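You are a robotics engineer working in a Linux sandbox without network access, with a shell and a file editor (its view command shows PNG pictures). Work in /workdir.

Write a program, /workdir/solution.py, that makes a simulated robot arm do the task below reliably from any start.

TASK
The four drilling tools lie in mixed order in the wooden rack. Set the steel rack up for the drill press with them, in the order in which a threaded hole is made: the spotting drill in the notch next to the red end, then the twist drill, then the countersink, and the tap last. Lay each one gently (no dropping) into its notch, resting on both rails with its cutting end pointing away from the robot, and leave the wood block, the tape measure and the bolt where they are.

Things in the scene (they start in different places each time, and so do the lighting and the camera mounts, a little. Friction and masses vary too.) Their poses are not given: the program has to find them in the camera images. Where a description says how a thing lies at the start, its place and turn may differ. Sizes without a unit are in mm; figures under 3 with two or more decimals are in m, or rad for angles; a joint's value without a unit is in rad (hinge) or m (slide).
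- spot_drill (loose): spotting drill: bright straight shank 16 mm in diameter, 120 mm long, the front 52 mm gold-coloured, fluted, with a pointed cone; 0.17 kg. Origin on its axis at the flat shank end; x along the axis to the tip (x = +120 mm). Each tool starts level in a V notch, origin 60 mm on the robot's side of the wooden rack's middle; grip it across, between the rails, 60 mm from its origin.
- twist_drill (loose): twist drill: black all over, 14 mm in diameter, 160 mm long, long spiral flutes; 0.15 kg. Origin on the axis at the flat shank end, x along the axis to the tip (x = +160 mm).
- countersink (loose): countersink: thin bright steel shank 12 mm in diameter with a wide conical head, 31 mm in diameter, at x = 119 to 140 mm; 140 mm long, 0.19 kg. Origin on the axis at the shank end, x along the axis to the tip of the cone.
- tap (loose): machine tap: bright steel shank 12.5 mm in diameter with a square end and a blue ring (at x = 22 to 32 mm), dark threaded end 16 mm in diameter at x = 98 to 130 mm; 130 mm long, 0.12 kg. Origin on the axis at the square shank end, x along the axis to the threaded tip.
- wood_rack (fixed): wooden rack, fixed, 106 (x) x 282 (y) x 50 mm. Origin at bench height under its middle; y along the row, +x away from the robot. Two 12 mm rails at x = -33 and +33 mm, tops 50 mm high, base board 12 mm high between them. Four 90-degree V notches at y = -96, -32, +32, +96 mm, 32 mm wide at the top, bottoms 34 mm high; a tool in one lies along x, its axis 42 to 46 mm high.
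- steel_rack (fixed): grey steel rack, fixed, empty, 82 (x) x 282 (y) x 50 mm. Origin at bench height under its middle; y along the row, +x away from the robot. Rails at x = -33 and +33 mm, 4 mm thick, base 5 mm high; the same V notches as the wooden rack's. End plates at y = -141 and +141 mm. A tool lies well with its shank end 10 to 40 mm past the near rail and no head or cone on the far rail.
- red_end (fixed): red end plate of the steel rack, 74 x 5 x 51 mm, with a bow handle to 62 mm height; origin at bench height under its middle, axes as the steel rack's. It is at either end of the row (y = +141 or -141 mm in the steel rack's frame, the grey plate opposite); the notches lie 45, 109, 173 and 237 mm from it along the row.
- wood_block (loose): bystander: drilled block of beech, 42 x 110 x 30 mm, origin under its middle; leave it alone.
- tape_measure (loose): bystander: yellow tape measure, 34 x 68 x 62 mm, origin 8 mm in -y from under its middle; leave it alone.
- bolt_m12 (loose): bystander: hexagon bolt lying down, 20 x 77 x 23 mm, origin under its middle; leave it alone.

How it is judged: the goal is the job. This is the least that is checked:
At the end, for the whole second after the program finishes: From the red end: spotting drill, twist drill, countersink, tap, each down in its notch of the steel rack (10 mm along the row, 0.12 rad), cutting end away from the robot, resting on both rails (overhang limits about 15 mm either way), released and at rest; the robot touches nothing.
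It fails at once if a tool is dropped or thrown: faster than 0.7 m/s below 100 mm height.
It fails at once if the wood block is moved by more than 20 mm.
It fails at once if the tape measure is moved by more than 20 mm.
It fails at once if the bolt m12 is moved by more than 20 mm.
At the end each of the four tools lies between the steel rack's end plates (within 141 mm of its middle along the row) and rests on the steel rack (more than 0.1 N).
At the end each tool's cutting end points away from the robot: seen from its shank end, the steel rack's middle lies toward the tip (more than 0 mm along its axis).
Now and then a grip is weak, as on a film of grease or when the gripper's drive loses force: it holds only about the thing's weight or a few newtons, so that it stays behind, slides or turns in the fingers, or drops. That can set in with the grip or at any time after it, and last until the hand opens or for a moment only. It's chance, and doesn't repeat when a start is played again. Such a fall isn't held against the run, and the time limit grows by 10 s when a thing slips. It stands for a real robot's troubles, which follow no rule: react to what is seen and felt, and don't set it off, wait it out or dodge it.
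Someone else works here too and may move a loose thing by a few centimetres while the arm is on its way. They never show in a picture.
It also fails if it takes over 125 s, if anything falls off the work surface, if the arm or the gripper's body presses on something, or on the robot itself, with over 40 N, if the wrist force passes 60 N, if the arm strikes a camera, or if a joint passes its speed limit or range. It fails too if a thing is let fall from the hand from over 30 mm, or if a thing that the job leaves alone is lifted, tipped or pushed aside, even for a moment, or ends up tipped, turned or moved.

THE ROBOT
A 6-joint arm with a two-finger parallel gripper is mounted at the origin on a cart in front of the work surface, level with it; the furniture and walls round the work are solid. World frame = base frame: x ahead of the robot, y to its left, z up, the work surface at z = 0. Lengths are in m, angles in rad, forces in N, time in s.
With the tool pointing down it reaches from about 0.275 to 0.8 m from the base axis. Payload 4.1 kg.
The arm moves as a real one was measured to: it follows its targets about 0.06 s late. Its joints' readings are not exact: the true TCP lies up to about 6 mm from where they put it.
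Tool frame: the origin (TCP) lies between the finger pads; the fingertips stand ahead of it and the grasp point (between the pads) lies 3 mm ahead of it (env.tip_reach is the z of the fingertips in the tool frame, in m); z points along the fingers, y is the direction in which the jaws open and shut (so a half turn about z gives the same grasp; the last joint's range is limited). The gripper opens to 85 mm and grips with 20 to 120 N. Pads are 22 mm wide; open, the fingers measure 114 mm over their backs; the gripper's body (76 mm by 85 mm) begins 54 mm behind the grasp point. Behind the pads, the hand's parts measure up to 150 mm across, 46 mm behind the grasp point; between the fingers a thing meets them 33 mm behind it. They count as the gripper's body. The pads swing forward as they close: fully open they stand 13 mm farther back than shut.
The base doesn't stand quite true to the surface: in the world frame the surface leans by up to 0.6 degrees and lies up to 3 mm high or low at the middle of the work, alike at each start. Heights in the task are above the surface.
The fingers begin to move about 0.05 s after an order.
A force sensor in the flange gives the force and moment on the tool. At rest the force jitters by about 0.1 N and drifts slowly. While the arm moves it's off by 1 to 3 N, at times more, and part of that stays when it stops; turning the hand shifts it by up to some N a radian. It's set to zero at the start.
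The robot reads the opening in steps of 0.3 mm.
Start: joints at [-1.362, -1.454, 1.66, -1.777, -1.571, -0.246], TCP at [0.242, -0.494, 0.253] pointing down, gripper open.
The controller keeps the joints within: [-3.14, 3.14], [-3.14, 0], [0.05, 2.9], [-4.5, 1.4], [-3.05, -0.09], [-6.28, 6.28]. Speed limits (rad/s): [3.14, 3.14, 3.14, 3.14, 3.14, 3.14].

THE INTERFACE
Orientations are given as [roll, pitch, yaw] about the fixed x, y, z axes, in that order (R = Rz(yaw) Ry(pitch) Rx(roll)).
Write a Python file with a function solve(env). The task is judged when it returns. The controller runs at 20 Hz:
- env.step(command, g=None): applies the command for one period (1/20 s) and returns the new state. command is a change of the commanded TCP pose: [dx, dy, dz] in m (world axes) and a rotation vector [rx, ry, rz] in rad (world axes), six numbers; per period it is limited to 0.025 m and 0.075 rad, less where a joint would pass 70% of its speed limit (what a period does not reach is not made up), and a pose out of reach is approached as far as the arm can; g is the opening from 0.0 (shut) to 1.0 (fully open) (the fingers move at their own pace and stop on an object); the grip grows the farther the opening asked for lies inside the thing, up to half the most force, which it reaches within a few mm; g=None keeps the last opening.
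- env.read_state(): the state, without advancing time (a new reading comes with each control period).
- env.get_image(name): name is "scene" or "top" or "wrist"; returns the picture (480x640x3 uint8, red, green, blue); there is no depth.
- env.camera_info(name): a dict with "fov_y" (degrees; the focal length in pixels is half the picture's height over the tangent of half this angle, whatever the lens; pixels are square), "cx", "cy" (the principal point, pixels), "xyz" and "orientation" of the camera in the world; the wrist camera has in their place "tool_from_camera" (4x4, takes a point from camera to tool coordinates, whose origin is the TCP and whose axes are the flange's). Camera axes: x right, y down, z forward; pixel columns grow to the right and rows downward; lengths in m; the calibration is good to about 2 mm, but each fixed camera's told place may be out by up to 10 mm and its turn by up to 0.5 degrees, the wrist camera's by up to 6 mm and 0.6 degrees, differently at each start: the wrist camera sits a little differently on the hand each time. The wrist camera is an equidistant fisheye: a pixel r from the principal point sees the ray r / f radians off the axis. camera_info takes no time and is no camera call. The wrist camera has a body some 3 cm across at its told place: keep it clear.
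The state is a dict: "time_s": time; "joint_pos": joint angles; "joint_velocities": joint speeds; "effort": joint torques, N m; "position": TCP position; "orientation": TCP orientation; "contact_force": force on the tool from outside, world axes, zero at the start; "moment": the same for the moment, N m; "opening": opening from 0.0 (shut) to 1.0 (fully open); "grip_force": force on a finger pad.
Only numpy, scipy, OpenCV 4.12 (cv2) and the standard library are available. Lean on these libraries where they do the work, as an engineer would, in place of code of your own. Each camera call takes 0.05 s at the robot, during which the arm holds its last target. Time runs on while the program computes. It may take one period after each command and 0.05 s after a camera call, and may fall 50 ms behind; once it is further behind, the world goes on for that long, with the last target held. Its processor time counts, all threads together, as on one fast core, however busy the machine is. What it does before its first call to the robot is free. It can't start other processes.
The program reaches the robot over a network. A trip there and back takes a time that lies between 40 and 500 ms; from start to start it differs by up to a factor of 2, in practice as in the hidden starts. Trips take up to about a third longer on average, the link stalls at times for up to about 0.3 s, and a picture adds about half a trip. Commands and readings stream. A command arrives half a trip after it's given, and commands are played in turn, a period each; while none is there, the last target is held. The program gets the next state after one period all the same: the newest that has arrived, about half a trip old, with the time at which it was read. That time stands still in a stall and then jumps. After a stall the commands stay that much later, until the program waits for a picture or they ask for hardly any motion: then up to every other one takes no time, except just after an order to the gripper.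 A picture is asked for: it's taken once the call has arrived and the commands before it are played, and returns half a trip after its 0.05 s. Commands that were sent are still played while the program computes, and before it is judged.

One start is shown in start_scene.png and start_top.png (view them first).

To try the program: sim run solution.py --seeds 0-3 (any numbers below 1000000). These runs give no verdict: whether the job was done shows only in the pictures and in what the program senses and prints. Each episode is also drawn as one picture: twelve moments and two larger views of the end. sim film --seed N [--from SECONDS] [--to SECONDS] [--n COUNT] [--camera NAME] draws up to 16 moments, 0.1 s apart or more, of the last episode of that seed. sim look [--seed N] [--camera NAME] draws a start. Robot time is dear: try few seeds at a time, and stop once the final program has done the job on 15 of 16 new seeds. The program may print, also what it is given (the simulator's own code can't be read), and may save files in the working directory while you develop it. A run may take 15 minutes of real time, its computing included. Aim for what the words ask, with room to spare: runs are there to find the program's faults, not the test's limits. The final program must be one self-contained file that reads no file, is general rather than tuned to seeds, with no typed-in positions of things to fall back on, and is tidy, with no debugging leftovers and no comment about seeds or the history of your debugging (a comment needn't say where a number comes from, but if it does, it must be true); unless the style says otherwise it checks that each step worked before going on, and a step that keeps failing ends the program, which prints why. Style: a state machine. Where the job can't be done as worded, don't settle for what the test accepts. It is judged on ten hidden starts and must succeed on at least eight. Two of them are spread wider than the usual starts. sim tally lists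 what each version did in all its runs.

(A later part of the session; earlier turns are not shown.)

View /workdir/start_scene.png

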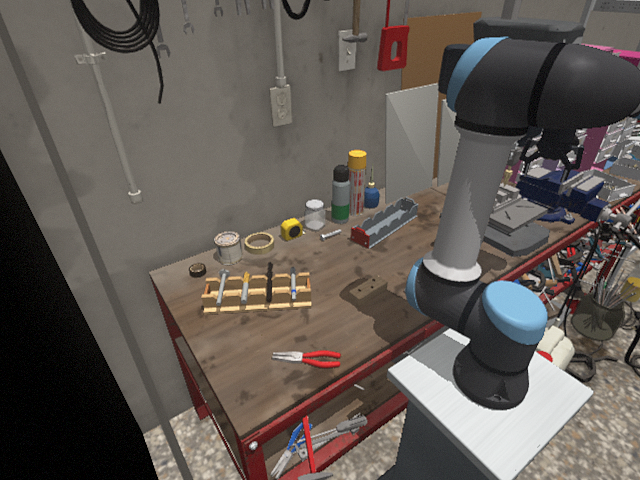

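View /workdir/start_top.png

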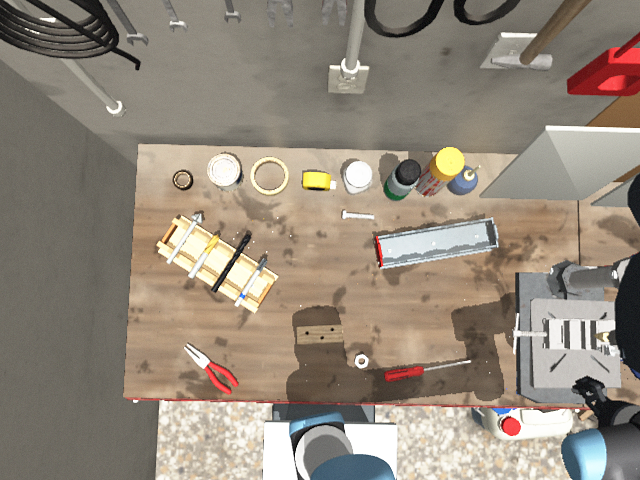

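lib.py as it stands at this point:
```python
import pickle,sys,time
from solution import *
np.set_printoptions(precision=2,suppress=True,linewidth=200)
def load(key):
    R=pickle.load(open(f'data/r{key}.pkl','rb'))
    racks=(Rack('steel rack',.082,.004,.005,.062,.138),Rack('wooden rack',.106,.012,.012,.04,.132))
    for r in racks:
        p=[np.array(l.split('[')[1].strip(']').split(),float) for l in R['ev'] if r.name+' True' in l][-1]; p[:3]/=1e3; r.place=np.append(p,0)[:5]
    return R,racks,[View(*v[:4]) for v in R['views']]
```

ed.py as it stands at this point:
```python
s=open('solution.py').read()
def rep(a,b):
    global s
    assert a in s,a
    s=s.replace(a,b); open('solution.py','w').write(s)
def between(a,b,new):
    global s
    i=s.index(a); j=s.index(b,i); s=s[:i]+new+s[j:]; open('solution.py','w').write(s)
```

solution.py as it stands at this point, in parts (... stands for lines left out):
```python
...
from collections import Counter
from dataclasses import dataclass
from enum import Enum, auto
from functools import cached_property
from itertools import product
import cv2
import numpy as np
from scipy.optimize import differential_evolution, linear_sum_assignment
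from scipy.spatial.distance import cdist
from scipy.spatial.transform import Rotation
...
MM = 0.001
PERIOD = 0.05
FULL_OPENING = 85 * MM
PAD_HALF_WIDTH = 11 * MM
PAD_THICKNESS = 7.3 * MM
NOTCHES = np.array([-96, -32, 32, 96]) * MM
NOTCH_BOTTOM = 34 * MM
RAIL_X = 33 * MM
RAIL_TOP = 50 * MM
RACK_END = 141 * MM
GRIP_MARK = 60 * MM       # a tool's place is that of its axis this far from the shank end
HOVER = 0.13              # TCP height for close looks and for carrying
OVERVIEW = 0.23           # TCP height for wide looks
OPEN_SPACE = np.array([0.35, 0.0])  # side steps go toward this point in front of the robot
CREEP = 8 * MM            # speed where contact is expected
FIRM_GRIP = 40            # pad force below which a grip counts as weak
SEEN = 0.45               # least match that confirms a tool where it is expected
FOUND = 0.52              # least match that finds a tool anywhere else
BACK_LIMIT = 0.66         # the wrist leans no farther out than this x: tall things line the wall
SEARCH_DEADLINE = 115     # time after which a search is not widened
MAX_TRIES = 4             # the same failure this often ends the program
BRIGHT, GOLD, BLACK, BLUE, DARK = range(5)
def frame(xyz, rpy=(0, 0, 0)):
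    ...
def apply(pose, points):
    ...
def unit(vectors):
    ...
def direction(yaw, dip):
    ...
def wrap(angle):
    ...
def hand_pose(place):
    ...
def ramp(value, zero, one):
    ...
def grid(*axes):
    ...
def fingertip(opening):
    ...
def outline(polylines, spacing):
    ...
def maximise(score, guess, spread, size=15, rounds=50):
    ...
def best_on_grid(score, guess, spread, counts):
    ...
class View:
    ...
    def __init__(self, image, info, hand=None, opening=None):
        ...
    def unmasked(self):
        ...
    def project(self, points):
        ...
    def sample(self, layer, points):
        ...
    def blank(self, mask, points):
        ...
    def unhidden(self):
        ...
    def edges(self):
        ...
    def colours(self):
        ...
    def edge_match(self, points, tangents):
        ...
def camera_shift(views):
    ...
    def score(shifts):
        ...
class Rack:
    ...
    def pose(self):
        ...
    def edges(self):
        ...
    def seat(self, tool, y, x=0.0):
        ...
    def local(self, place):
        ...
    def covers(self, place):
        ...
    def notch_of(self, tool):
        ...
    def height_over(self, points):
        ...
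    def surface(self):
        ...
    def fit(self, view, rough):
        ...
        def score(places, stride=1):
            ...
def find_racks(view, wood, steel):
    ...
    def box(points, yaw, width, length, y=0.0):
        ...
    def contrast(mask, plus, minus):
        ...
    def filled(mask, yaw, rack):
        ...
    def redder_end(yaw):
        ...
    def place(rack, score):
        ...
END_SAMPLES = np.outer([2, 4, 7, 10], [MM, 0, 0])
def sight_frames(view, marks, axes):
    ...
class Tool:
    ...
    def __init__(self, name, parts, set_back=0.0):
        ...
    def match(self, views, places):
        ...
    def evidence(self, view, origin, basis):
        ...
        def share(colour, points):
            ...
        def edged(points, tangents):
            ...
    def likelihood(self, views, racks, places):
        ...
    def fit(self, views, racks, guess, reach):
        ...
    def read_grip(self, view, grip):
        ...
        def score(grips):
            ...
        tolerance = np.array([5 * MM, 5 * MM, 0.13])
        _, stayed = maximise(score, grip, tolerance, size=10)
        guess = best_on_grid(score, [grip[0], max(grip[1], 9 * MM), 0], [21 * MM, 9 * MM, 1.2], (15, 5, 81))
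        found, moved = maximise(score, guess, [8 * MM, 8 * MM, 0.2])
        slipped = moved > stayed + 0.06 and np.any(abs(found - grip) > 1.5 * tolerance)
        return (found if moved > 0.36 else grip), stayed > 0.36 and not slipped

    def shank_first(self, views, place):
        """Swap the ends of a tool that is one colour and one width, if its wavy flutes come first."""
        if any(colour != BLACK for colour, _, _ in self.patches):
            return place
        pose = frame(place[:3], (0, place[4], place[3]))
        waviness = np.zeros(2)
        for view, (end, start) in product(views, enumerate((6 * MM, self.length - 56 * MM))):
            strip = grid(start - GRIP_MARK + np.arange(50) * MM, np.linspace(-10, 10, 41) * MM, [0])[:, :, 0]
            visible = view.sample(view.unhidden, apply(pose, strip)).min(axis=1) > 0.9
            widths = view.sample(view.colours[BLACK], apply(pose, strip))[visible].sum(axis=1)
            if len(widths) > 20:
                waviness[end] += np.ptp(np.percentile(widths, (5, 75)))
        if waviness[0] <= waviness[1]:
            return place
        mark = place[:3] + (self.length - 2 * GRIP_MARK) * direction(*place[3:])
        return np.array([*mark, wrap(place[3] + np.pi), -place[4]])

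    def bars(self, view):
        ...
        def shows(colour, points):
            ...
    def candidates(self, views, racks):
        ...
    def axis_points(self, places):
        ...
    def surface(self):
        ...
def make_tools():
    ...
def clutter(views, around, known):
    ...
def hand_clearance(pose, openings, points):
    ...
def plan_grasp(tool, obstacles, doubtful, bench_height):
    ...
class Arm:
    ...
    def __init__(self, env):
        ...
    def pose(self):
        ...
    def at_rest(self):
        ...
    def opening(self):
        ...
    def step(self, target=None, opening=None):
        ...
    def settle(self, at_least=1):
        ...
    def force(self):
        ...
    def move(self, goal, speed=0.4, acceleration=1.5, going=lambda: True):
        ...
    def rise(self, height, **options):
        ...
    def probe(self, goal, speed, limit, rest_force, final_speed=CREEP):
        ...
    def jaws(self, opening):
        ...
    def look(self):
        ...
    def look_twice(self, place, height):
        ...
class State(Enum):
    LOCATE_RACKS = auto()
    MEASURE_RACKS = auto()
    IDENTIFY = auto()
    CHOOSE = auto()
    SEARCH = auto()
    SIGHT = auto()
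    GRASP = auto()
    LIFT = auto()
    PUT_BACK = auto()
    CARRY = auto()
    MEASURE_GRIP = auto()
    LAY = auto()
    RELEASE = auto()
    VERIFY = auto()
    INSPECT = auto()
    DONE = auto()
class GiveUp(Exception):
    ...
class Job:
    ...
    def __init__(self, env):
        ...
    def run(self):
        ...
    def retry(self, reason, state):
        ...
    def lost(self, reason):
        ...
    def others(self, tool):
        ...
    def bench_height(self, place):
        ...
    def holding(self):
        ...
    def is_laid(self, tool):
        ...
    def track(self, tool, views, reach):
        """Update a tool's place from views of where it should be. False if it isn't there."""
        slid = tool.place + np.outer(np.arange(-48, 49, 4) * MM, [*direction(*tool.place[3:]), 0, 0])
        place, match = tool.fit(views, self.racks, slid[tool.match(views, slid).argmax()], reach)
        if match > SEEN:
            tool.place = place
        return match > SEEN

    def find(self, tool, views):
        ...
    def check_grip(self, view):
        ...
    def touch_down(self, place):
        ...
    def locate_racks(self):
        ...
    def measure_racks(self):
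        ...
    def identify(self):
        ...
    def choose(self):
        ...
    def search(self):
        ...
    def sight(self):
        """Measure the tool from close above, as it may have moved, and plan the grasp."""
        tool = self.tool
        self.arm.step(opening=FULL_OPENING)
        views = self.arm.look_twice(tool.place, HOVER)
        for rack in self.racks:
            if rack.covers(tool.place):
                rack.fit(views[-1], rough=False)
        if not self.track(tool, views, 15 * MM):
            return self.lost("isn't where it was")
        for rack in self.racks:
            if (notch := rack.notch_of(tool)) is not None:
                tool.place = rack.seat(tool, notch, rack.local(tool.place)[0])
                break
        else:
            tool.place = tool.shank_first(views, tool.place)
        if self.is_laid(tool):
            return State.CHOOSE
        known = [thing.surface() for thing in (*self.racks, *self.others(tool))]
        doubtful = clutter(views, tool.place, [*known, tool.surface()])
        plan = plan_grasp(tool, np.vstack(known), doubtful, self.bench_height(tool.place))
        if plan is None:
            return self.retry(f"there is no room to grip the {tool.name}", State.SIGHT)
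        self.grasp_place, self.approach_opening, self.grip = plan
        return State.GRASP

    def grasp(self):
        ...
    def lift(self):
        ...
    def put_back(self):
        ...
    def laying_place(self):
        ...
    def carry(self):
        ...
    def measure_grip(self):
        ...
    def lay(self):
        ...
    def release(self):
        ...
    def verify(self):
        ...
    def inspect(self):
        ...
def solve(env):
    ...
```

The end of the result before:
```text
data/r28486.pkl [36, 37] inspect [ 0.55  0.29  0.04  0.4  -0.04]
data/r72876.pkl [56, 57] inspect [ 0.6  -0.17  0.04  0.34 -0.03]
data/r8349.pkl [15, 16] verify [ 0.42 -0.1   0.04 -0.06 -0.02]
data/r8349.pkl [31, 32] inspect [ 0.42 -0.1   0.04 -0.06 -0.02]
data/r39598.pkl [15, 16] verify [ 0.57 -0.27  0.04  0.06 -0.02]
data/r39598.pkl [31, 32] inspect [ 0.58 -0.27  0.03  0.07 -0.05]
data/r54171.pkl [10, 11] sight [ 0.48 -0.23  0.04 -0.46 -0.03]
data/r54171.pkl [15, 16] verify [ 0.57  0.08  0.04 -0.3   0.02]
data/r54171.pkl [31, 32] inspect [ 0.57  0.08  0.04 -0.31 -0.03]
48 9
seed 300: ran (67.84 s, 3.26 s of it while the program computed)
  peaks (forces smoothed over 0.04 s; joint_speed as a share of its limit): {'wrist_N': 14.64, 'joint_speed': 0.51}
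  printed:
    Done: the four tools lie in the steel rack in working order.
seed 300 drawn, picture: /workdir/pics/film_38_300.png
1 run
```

```bash
cd /workdir; cat > t18.py <<'E'
from lib import *
import glob
from scipy.ndimage import gaussian_filter1d
T=make_tools()[1]; S=[];Z=[]
for f in sorted(glob.glob('data/r*.pkl')):
    try: R,racks,V=load(f[6:-4])
    except Exception: continue
    seen=set()
    for nm,ids,p,m,g in R.get('fits',[]):
        if nm==T.name and m>.65 and abs(p[3])<1.3 and tuple(ids) not in seen:
            seen.add(tuple(ids)); P=apply(frame(p[:3],(0,p[4],p[3])),grid(np.arange(-65,105,.5)*MM,np.arange(-12,12.1,.5)*MM,[0])[:,:,0])
            v=V[ids[1]]; S.append(np.clip((v.sample(v.image,P)/255.)**.6*255,0,255).astype(np.uint8)[...,::-1]); Z.append((f[6:-4],R['views'][ids[0]][4],[V[i] for i in ids],p))
cv2.imwrite('m.png',cv2.resize(np.vstack([np.hstack(S[:24]),np.hstack(S[24:48])]),None,fx=1.5,fy=1.5))
pickle.dump(Z,open('tw.pk','wb'))
E
python3 t18.py
```

View /workdir/m.png

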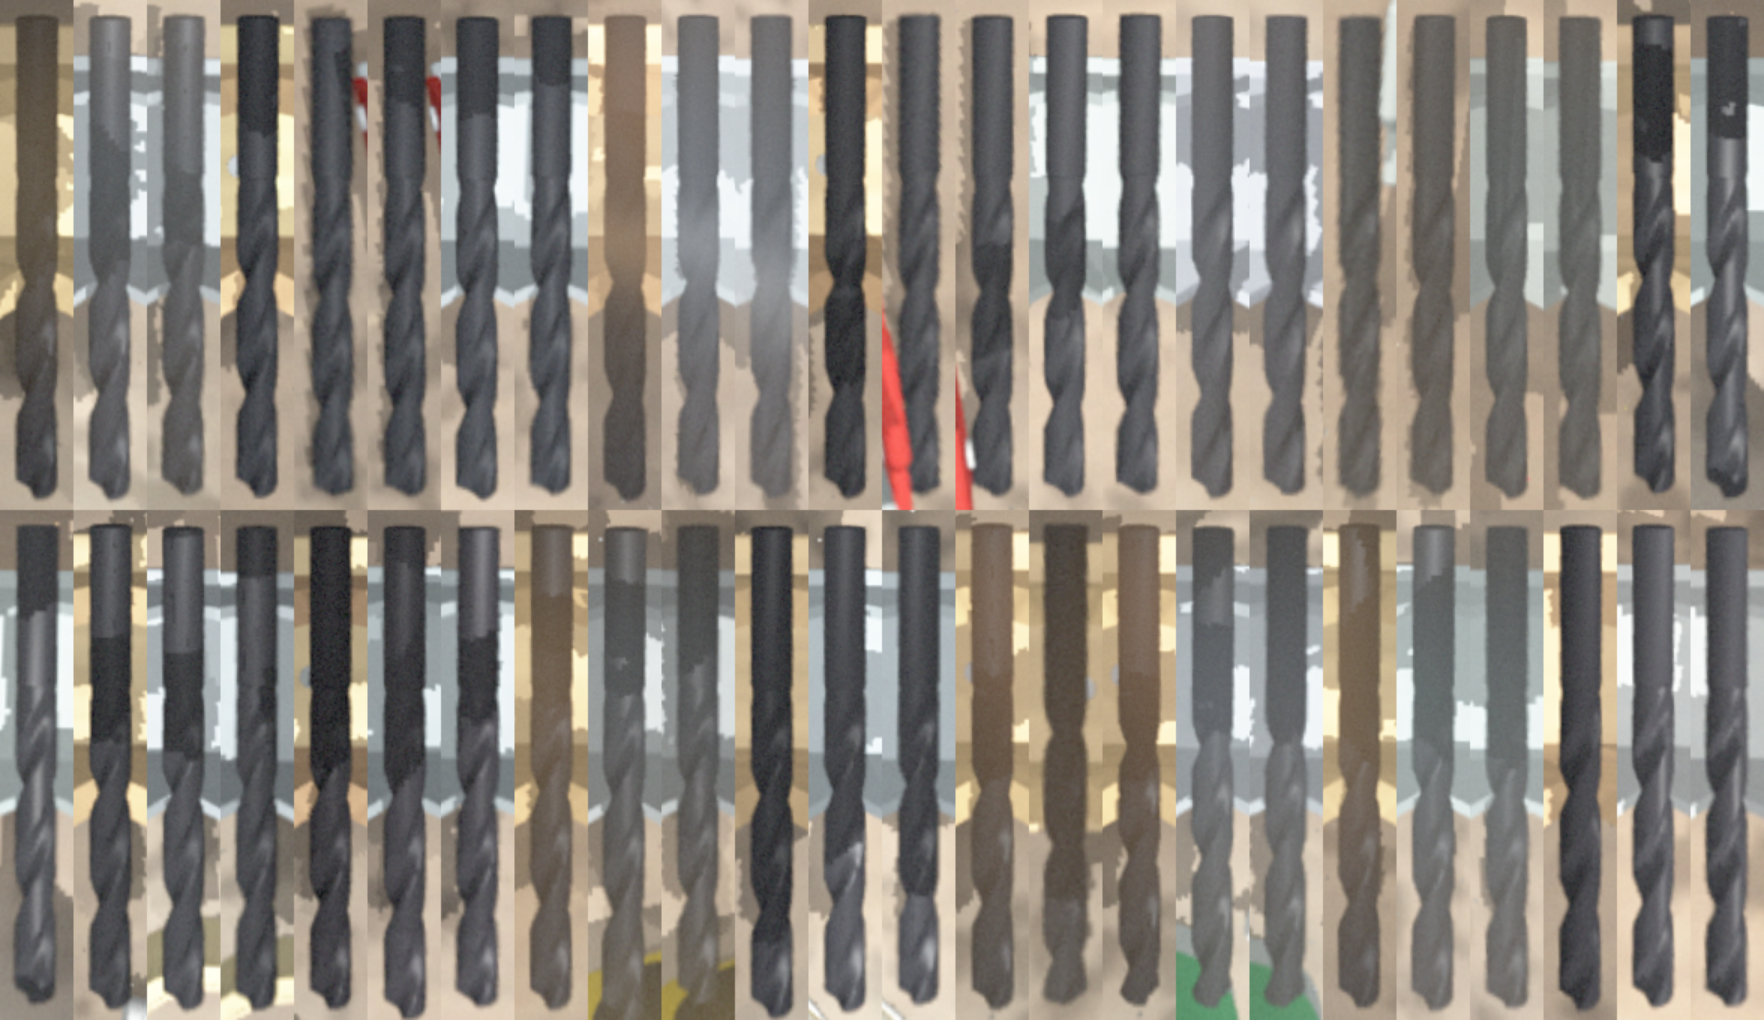

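```bash
cd /workdir; python3 - <<'E'
from ed import *
between("    def shank_first","    def bars",'''    def waist(self, views, place, start):
        """By how much the dark outline narrows within the 46 mm that begin `start` from the shank end."""
        pose = frame(place[:3], (0, place[4], place[3]))
        along, outward = start - GRIP_MARK + np.arange(46) * MM, np.arange(2, 9, 0.25) * MM
        depths = []
        for view in views:
            halves = [apply(pose, grid(along, side * outward, [0])[:, :, 0]) for side in (-1, 1)]
            if all(view.sample(view.unhidden, half).mean() > 0.97 for half in halves):
                light = np.log(cv2.GaussianBlur(view.image[..., 0].astype(np.float32), (0, 0), 0.9) + 10)
                widths = sum(outward[np.diff(view.sample(light, half)).argmax(axis=1)] for half in halves)
                depths.append(np.ptp(np.percentile(widths, (8, 70))))
        return np.mean(depths) if depths else np.nan

    def shank_first(self, views, place):
        """Swap the ends of an all-black tool if the waists of its flutes clearly show at the shank end."""
        if self.shank_colour != BLACK:
            return place
        rear, front = (self.waist(views, place, start) for start in (8 * MM, self.length - 54 * MM))
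        if rear > front + 1 * MM:
            mark = place[:3] + (self.length - 2 * GRIP_MARK) * direction(*place[3:])
            return np.array([*mark, wrap(place[3] + np.pi), -place[4]])
        return place

''')
E
cat > t19.py <<'E'
from lib import *
T=make_tools()[1]
for k,st,vs,p in pickle.load(open('tw.pk','rb')): print(k,st,'%.1f/%.1f'%tuple(T.waist(vs,p,s)*1e3 for s in(.008,.106)),end='; ')
E
python3 t19.py
```

```text
12415 sight 0.4/3.5; 12415 verify 0.7/3.6; 12415 inspect 0.9/3.5; 17225 sight 0.5/3.3; 17225 search 0.9/3.3; 17225 sight 0.7/3.9; 17225 verify 0.9/3.9; 17225 inspect 0.8/3.6; 20341 sight 0.5/3.4; 20341 verify 0.5/3.4; 20341 inspect 0.9/3.7; 28276 sight 0.7/3.4; 28276 search 0.6/3.1; 28276 sight 0.6/3.2; 28276 verify 0.6/3.8; 28276 inspect 1.0/3.6; 28486 verify 0.7/3.6; 28486 inspect 0.7/3.1; 37414 search 0.9/2.4; 37414 sight 0.7/3.1; 37414 verify 0.4/3.3; 37414 inspect 0.9/3.5; 39598 sight 0.8/3.2; 39598 verify 0.5/4.2; 39598 inspect 0.8/3.0; 45510 sight 0.8/3.8; 45510 verify 0.6/3.5; 45510 inspect 1.0/3.3; 50022 sight 0.7/3.8; 50022 verify 0.5/3.3; 50022 inspect 0.8/3.4; 54171 sight 0.7/3.7; 54171 verify 0.8/4.0; 54171 inspect 0.8/3.9; 57234 sight 0.6/3.5; 57234 verify 0.6/3.6; 57234 inspect 0.9/2.9; 72876 sight 0.7/3.3; 72876 search 0.7/3.6; 72876 sight 0.8/3.5; 72876 verify 0.5/3.5; 72876 inspect 0.7/4.0; 8349 sight 0.6/3.4; 8349 verify 0.7/3.4; 8349 inspect 0.6/3.4; 94063 sight 0.7/3.4; 94063 verify 0.6/3.3; 94063 inspect 0.9/2.7;
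```

```bash
cd /workdir; python3 - <<'E'
from ed import *
rep('''        if match > SEEN:
            tool.place = place
''','''        if match > SEEN:
            tool.place = tool.shank_first(views, place)
''')
rep('''                break
        else:
            tool.place = tool.shank_first(views, tool.place)
''','')
E
md5sum solution.py; sim run solution.py --seeds 301-308 | tee f1.txt
```

```text
246cd8d01ea69b97b86717377148aece  solution.py
seed 301: ran (64.34 s, 3.63 s of it while the program computed)
  peaks (forces smoothed over 0.04 s; joint_speed as a share of its limit): {'wrist_N': 12.01, 'joint_speed': 0.51}
  printed:
    Done: the four tools lie in the steel rack in working order.
seed 302: ran (66.06 s, 3.61 s of it while the program computed)
  peaks (forces smoothed over 0.04 s; joint_speed as a share of its limit): {'wrist_N': 16.53, 'joint_speed': 0.59}
  printed:
    Done: the four tools lie in the steel rack in working order.
seed 303: ran (61.87 s, 3.73 s of it while the program computed)
  peaks (forces smoothed over 0.04 s; joint_speed as a share of its limit): {'wrist_N': 7.99, 'joint_speed': 0.57}
  printed:
    Done: the four tools lie in the steel rack in working order.
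seed 304: ran (62.9 s, 3.24 s of it while the program computed)
  peaks (forces smoothed over 0.04 s; joint_speed as a share of its limit): {'wrist_N': 9.31, 'joint_speed': 0.47}
  printed:
    Done: the four tools lie in the steel rack in working order.
seed 305: ran (66.2 s, 3.92 s of it while the program computed)
  peaks (forces smoothed over 0.04 s; joint_speed as a share of its limit): {'wrist_N': 13.07, 'joint_speed': 0.49}
  printed:
    Done: the four tools lie in the steel rack in working order.
seed 306: ran (64.83 s, 4.39 s of it while the program computed)
  peaks (forces smoothed over 0.04 s; joint_speed as a share of its limit): {'wrist_N': 15.26, 'joint_speed': 0.58}
  printed:
    Done: the four tools lie in the steel rack in working order.
seed 307: ran (67.98 s, 4.49 s of it while the program computed)
  peaks (forces smoothed over 0.04 s; joint_speed as a share of its limit): {'wrist_N': 8.63, 'joint_speed': 0.52}
  printed:
    14.0 s: the spotting drill has slipped in the hand; going to MEASURE_GRIP
    Done: the four tools lie in the steel rack in working order.
seed 308: ran (67.89 s, 4.55 s of it while the program computed)
  peaks (forces smoothed over 0.04 s; joint_speed as a share of its limit): {'wrist_N': 15.96, 'joint_speed': 0.57}
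  printed:
    Done: the four tools lie in the steel rack in working order.
seed 301 drawn, picture: /workdir/pics/film_46_301.png
seed 302 drawn, picture: /workdir/pics/film_46_302.png
seed 303 drawn, picture: /workdir/pics/film_46_303.png
seed 304 drawn, picture: /workdir/pics/film_46_304.png
seed 305 drawn, picture: /workdir/pics/film_46_305.png
seed 306 drawn, picture: /workdir/pics/film_46_306.png
seed 307 drawn, picture: /workdir/pics/film_46_307.png
seed 308 drawn, picture: /workdir/pics/film_46_308.png
8 run
```

```bash
cd /workdir; sim run solution.py --seeds 309-316 | tee f2.txt | grep -v drawn; python3 - <<'E'
import re,cv2,numpy as np
for n in(1,2):
    o=[]
    for s,p in re.findall(r'seed (\d+) drawn, picture: (\S+)',open(f'f{n}.txt').read()):
        im=cv2.imread(p); w=cv2.resize(im[675+60:675+330,120:540],None,fx=1.4,fy=1.4); cv2.putText(w,s,(5,25),0,.8,(0,255,255),2)
        a,b=(cv2.resize(x[85:175,65:205],(294,189)) for x in (im[:225,:300],im[450:675,900:]))
        o.append(np.hstack([w,np.vstack([a,b])]))
    cv2.imwrite(f'e{n}.png',np.vstack([np.hstack(o[k:k+2]) for k in range(0,8,2)]))
E
```

View /workdir/e1.png

View /workdir/e2.png

```text
seed 309: ran (62.57 s, 3.73 s of it while the program computed)
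  peaks (forces smoothed over 0.04 s; joint_speed as a share of its limit): {'wrist_N': 18.86, 'joint_speed': 0.49}
  printed:
    Done: the four tools lie in the steel rack in working order.
seed 310: ran (64.12 s, 3.77 s of it while the program computed)
  peaks (forces smoothed over 0.04 s; joint_speed as a share of its limit): {'wrist_N': 8.07, 'joint_speed': 0.59}
  printed:
    Done: the four tools lie in the steel rack in working order.
seed 311: ran (68.19 s, 3.78 s of it while the program computed)
  peaks (forces smoothed over 0.04 s; joint_speed as a share of its limit): {'wrist_N': 9.66, 'joint_speed': 0.5}
  printed:
    Done: the four tools lie in the steel rack in working order.
seed 312: ran (64.3 s, 3.74 s of it while the program computed)
  peaks (forces smoothed over 0.04 s; joint_speed as a share of its limit): {'wrist_N': 9.48, 'joint_speed': 0.51}
  printed:
    Done: the four tools lie in the steel rack in working order.
seed 313: ran (64.07 s, 3.77 s of it while the program computed)
  peaks (forces smoothed over 0.04 s; joint_speed as a share of its limit): {'wrist_N': 11.35, 'joint_speed': 0.53}
  printed:
    Done: the four tools lie in the steel rack in working order.
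seed 314: ran (67.44 s, 3.85 s of it while the program computed)
  peaks (forces smoothed over 0.04 s; joint_speed as a share of its limit): {'wrist_N': 11.77, 'joint_speed': 0.59}
  printed:
    Done: the four tools lie in the steel rack in working order.
seed 315: ran (61.41 s, 3.88 s of it while the program computed)
  peaks (forces smoothed over 0.04 s; joint_speed as a share of its limit): {'wrist_N': 8.27, 'joint_speed': 0.55}
  printed:
    Done: the four tools lie in the steel rack in working order.
seed 316: ran (64.37 s, 3.88 s of it while the program computed)
  peaks (forces smoothed over 0.04 s; joint_speed as a share of its limit): {'wrist_N': 9.53, 'joint_speed': 0.56}
  printed:
    Done: the four tools lie in the steel rack in working order.
8 run
```

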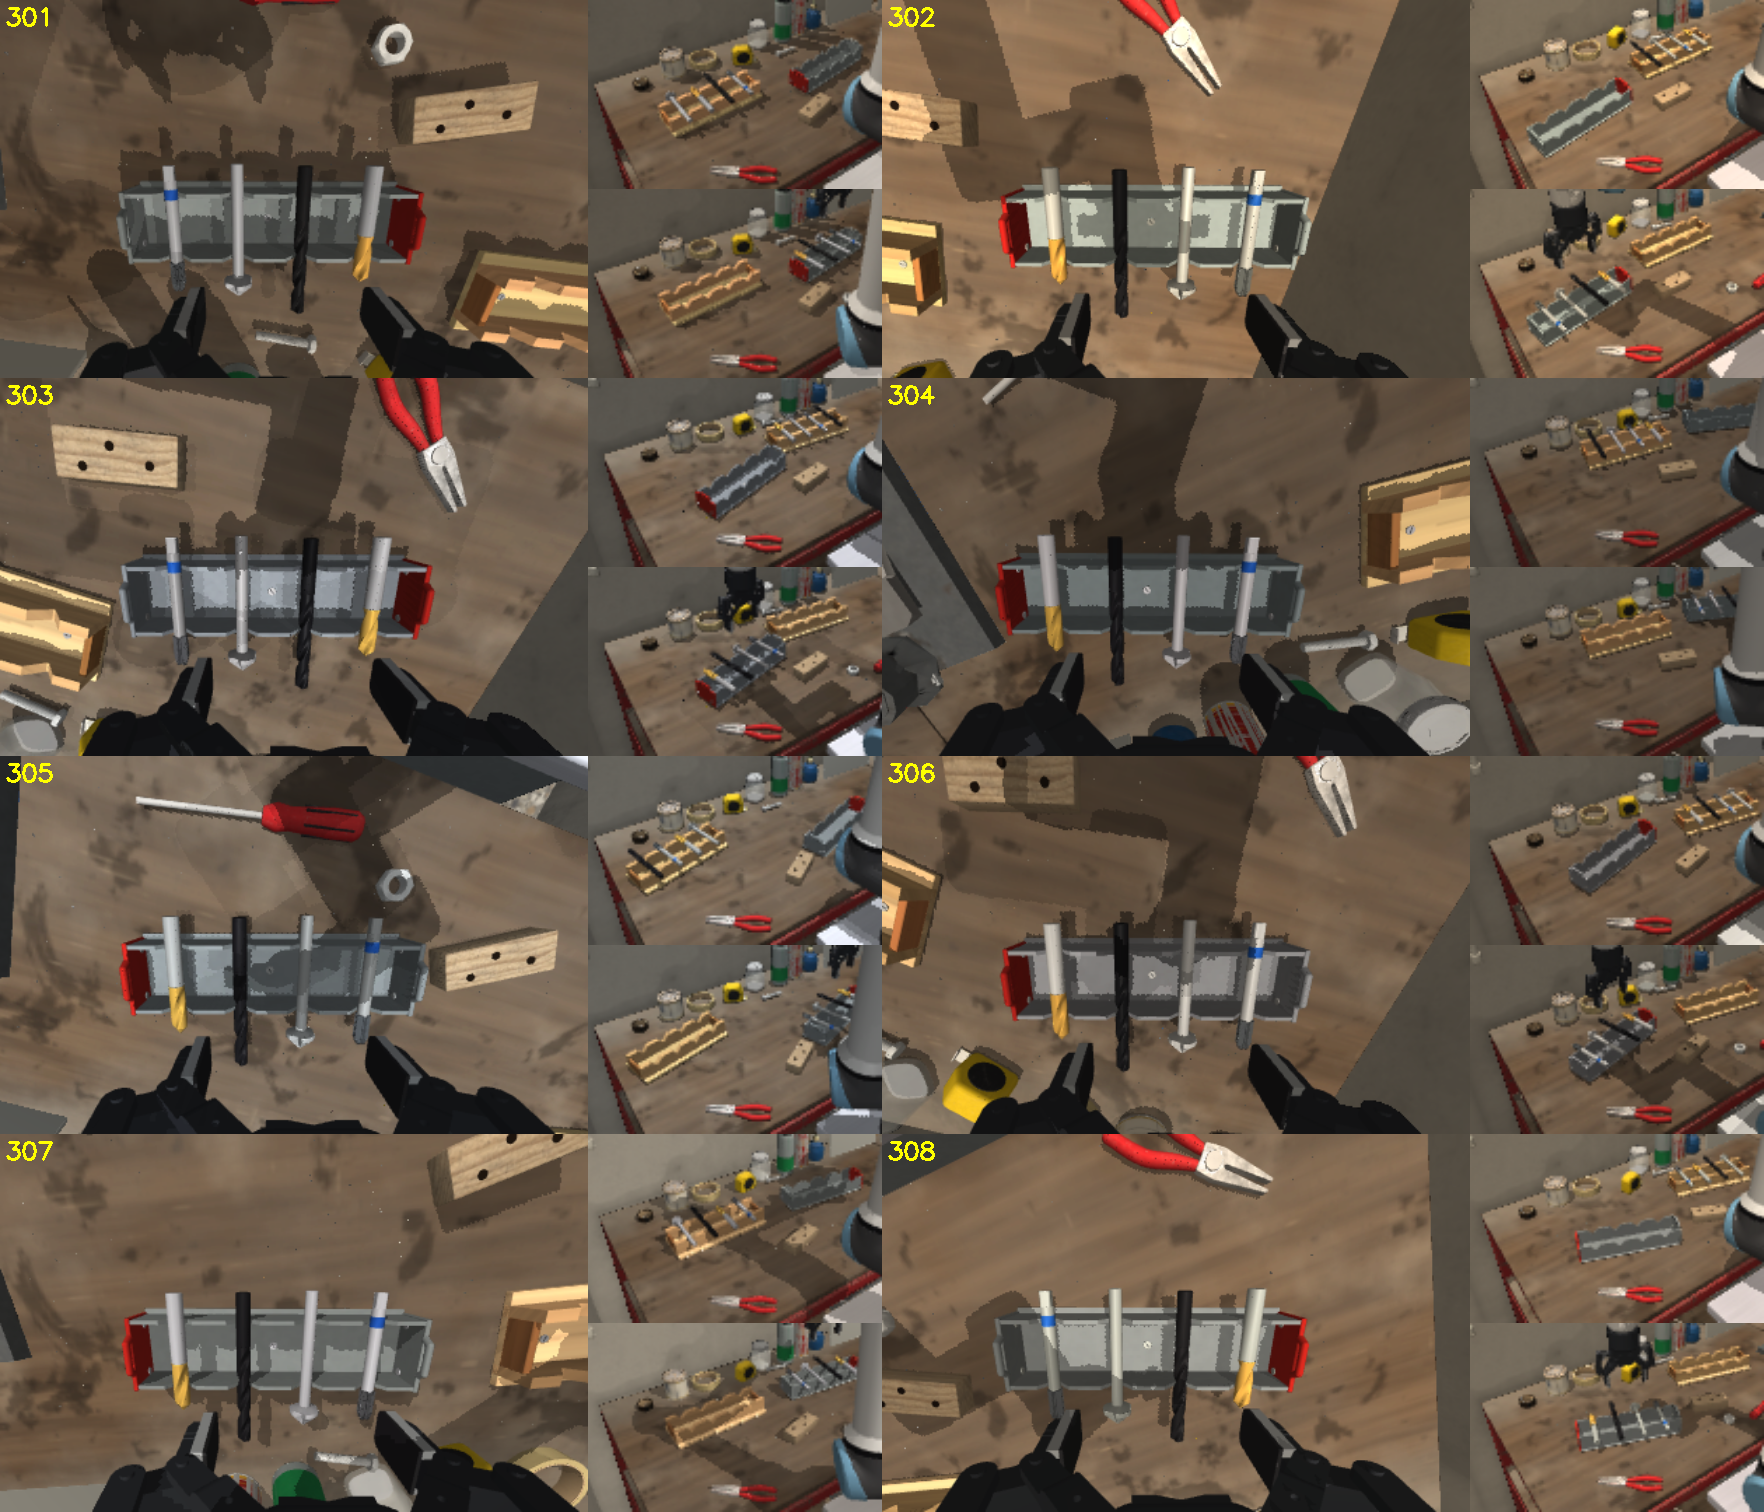

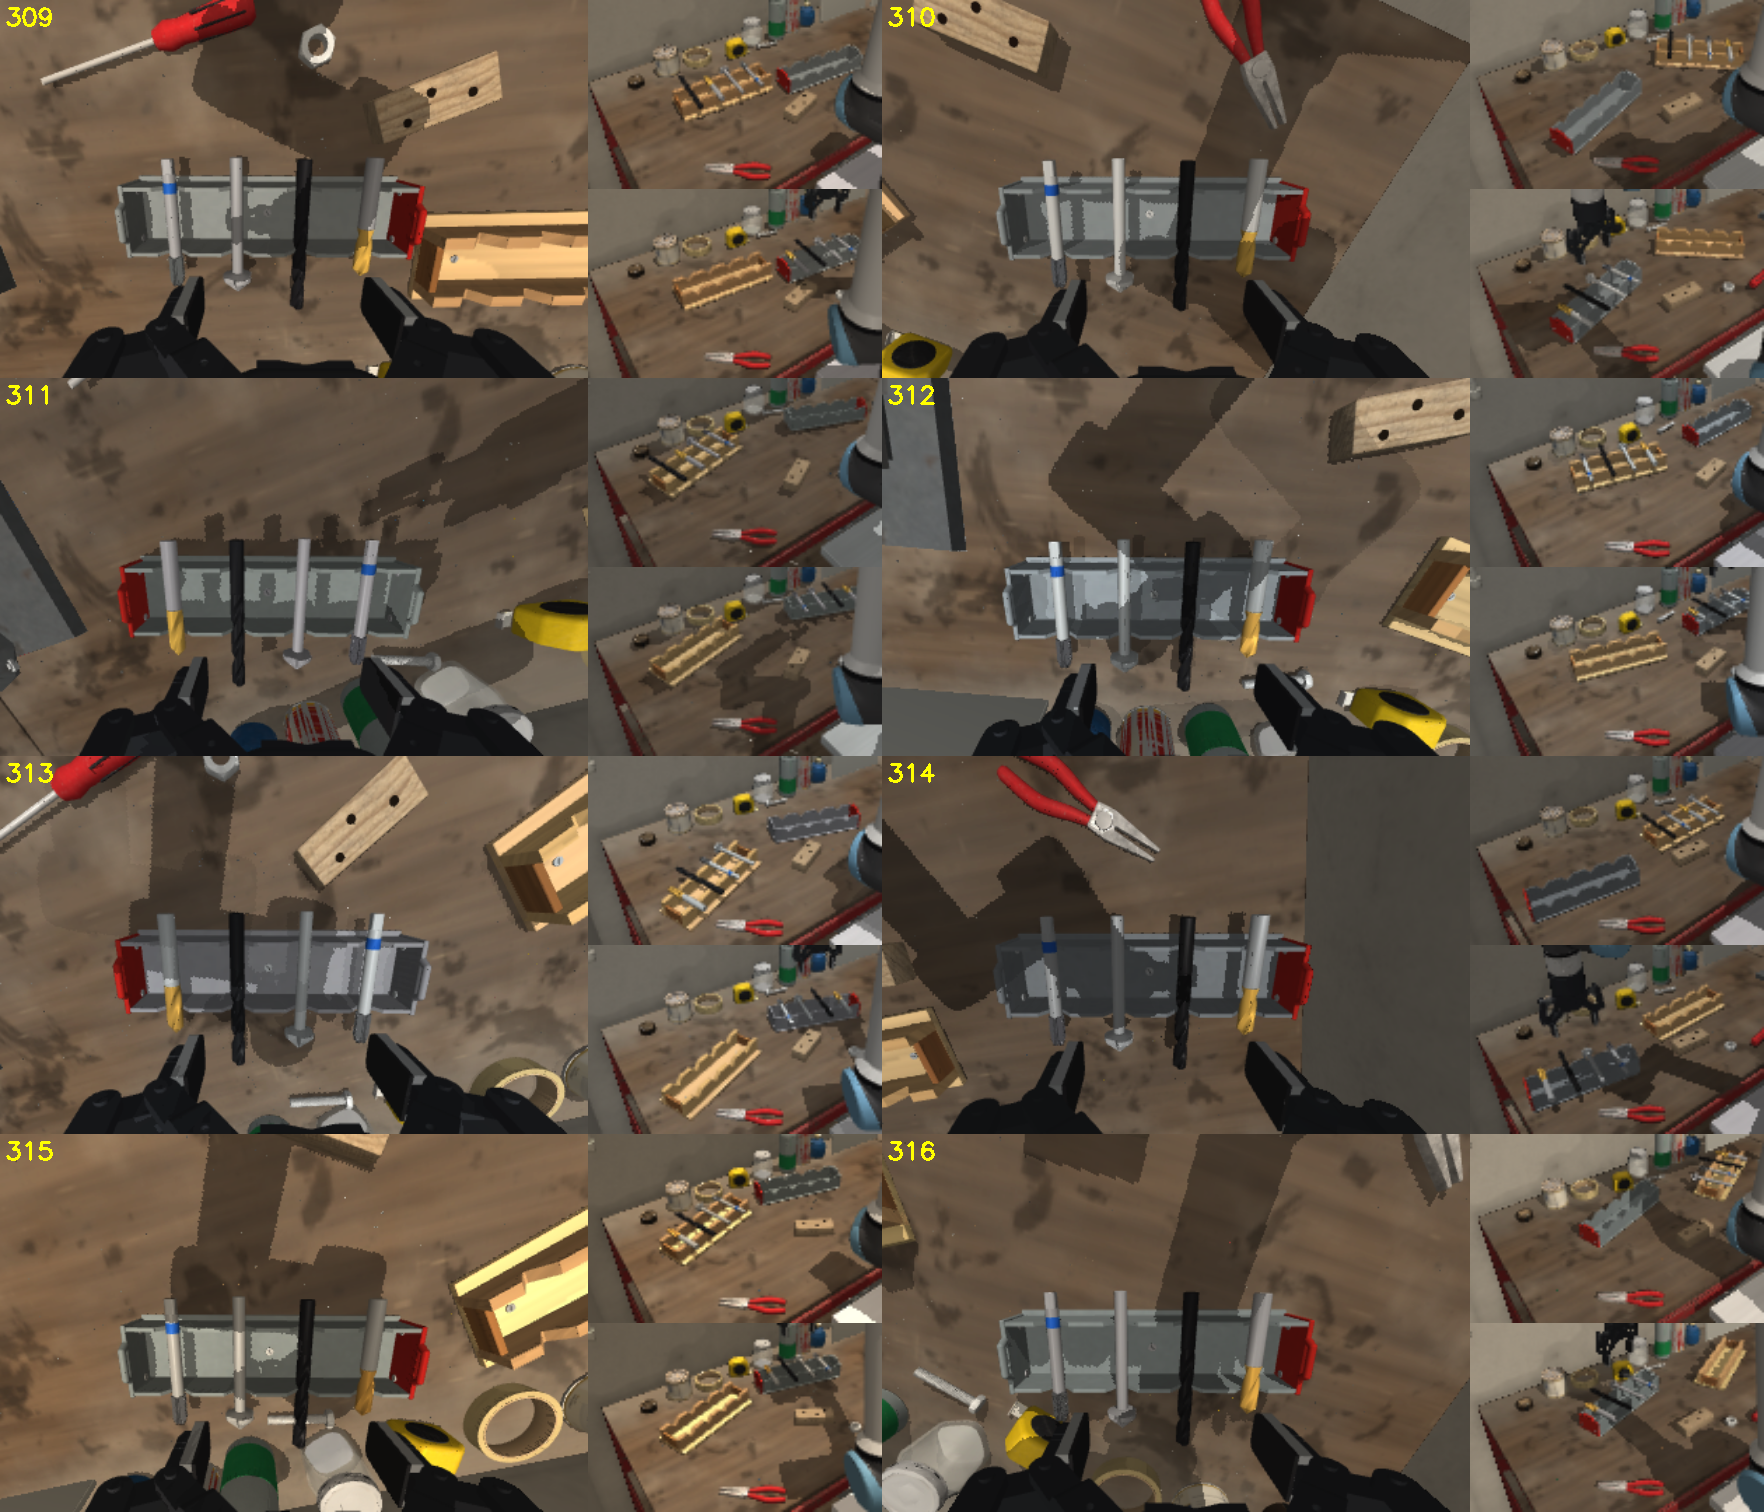

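```bash
cd /workdir; md5sum solution.py; wc -l solution.py; grep -n -i -e 'seed' -e 'open(' -e pickle solution.py; sim tally
```

```text
246cd8d01ea69b97b86717377148aece  solution.py
1101 solution.py
110:        polish=False, vectorized=True, updating="deferred", seed=0)
versions 1-6: 16 runs
version 7, dev.py: 6 runs, on seeds 100-105; peak wrist force 23 N, highest fall 1 mm, largest shift of a thing to be left alone 0 mm
version 8, dev.py: 1 runs, on seeds 106; peak wrist force 6 N, highest fall 0 mm, largest shift of a thing to be left alone 0 mm
version 9, dev.py: 1 runs, on seeds 106; peak wrist force 11 N, highest fall 45 mm, largest shift of a thing to be left alone 0 mm
version 10, dev.py: 3 runs, on seeds 106-108; peak wrist force 13 N, highest fall 105 mm, largest shift of a thing to be left alone 0 mm
version 11, dev.py: 2 runs, on seeds 107-108; peak wrist force 24 N, highest fall 101 mm, largest shift of a thing to be left alone 0 mm
version 12, dev.py: 1 runs, on seeds 109; peak wrist force 16 N, highest fall 0 mm, largest shift of a thing to be left alone 0 mm
version 13, dev.py: 1 runs, on seeds 109; peak wrist force 10 N, highest fall 0 mm, largest shift of a thing to be left alone 0 mm
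version 14, dev.py: 1 runs, on seeds 109; peak wrist force 9 N, highest fall 3 mm, largest shift of a thing to be left alone 0 mm
version 15, dev.py: 3 runs, on seeds 110-112; peak wrist force 27 N, highest fall 82 mm, largest shift of a thing to be left alone 0 mm
version 16, dev.py: 2 runs, on seeds 111-112; peak wrist force 23 N, highest fall 114 mm, largest shift of a thing to be left alone 0 mm
version 17, solution.py: 1 runs, on seeds 300; peak wrist force 15 N, highest fall 0 mm, largest shift of a thing to be left alone 0 mm
version 18, solution.py as it stands: 16 runs, on seeds 301-316; peak wrist force 19 N, highest fall 2 mm, largest shift of a thing to be left alone 0 mm
```

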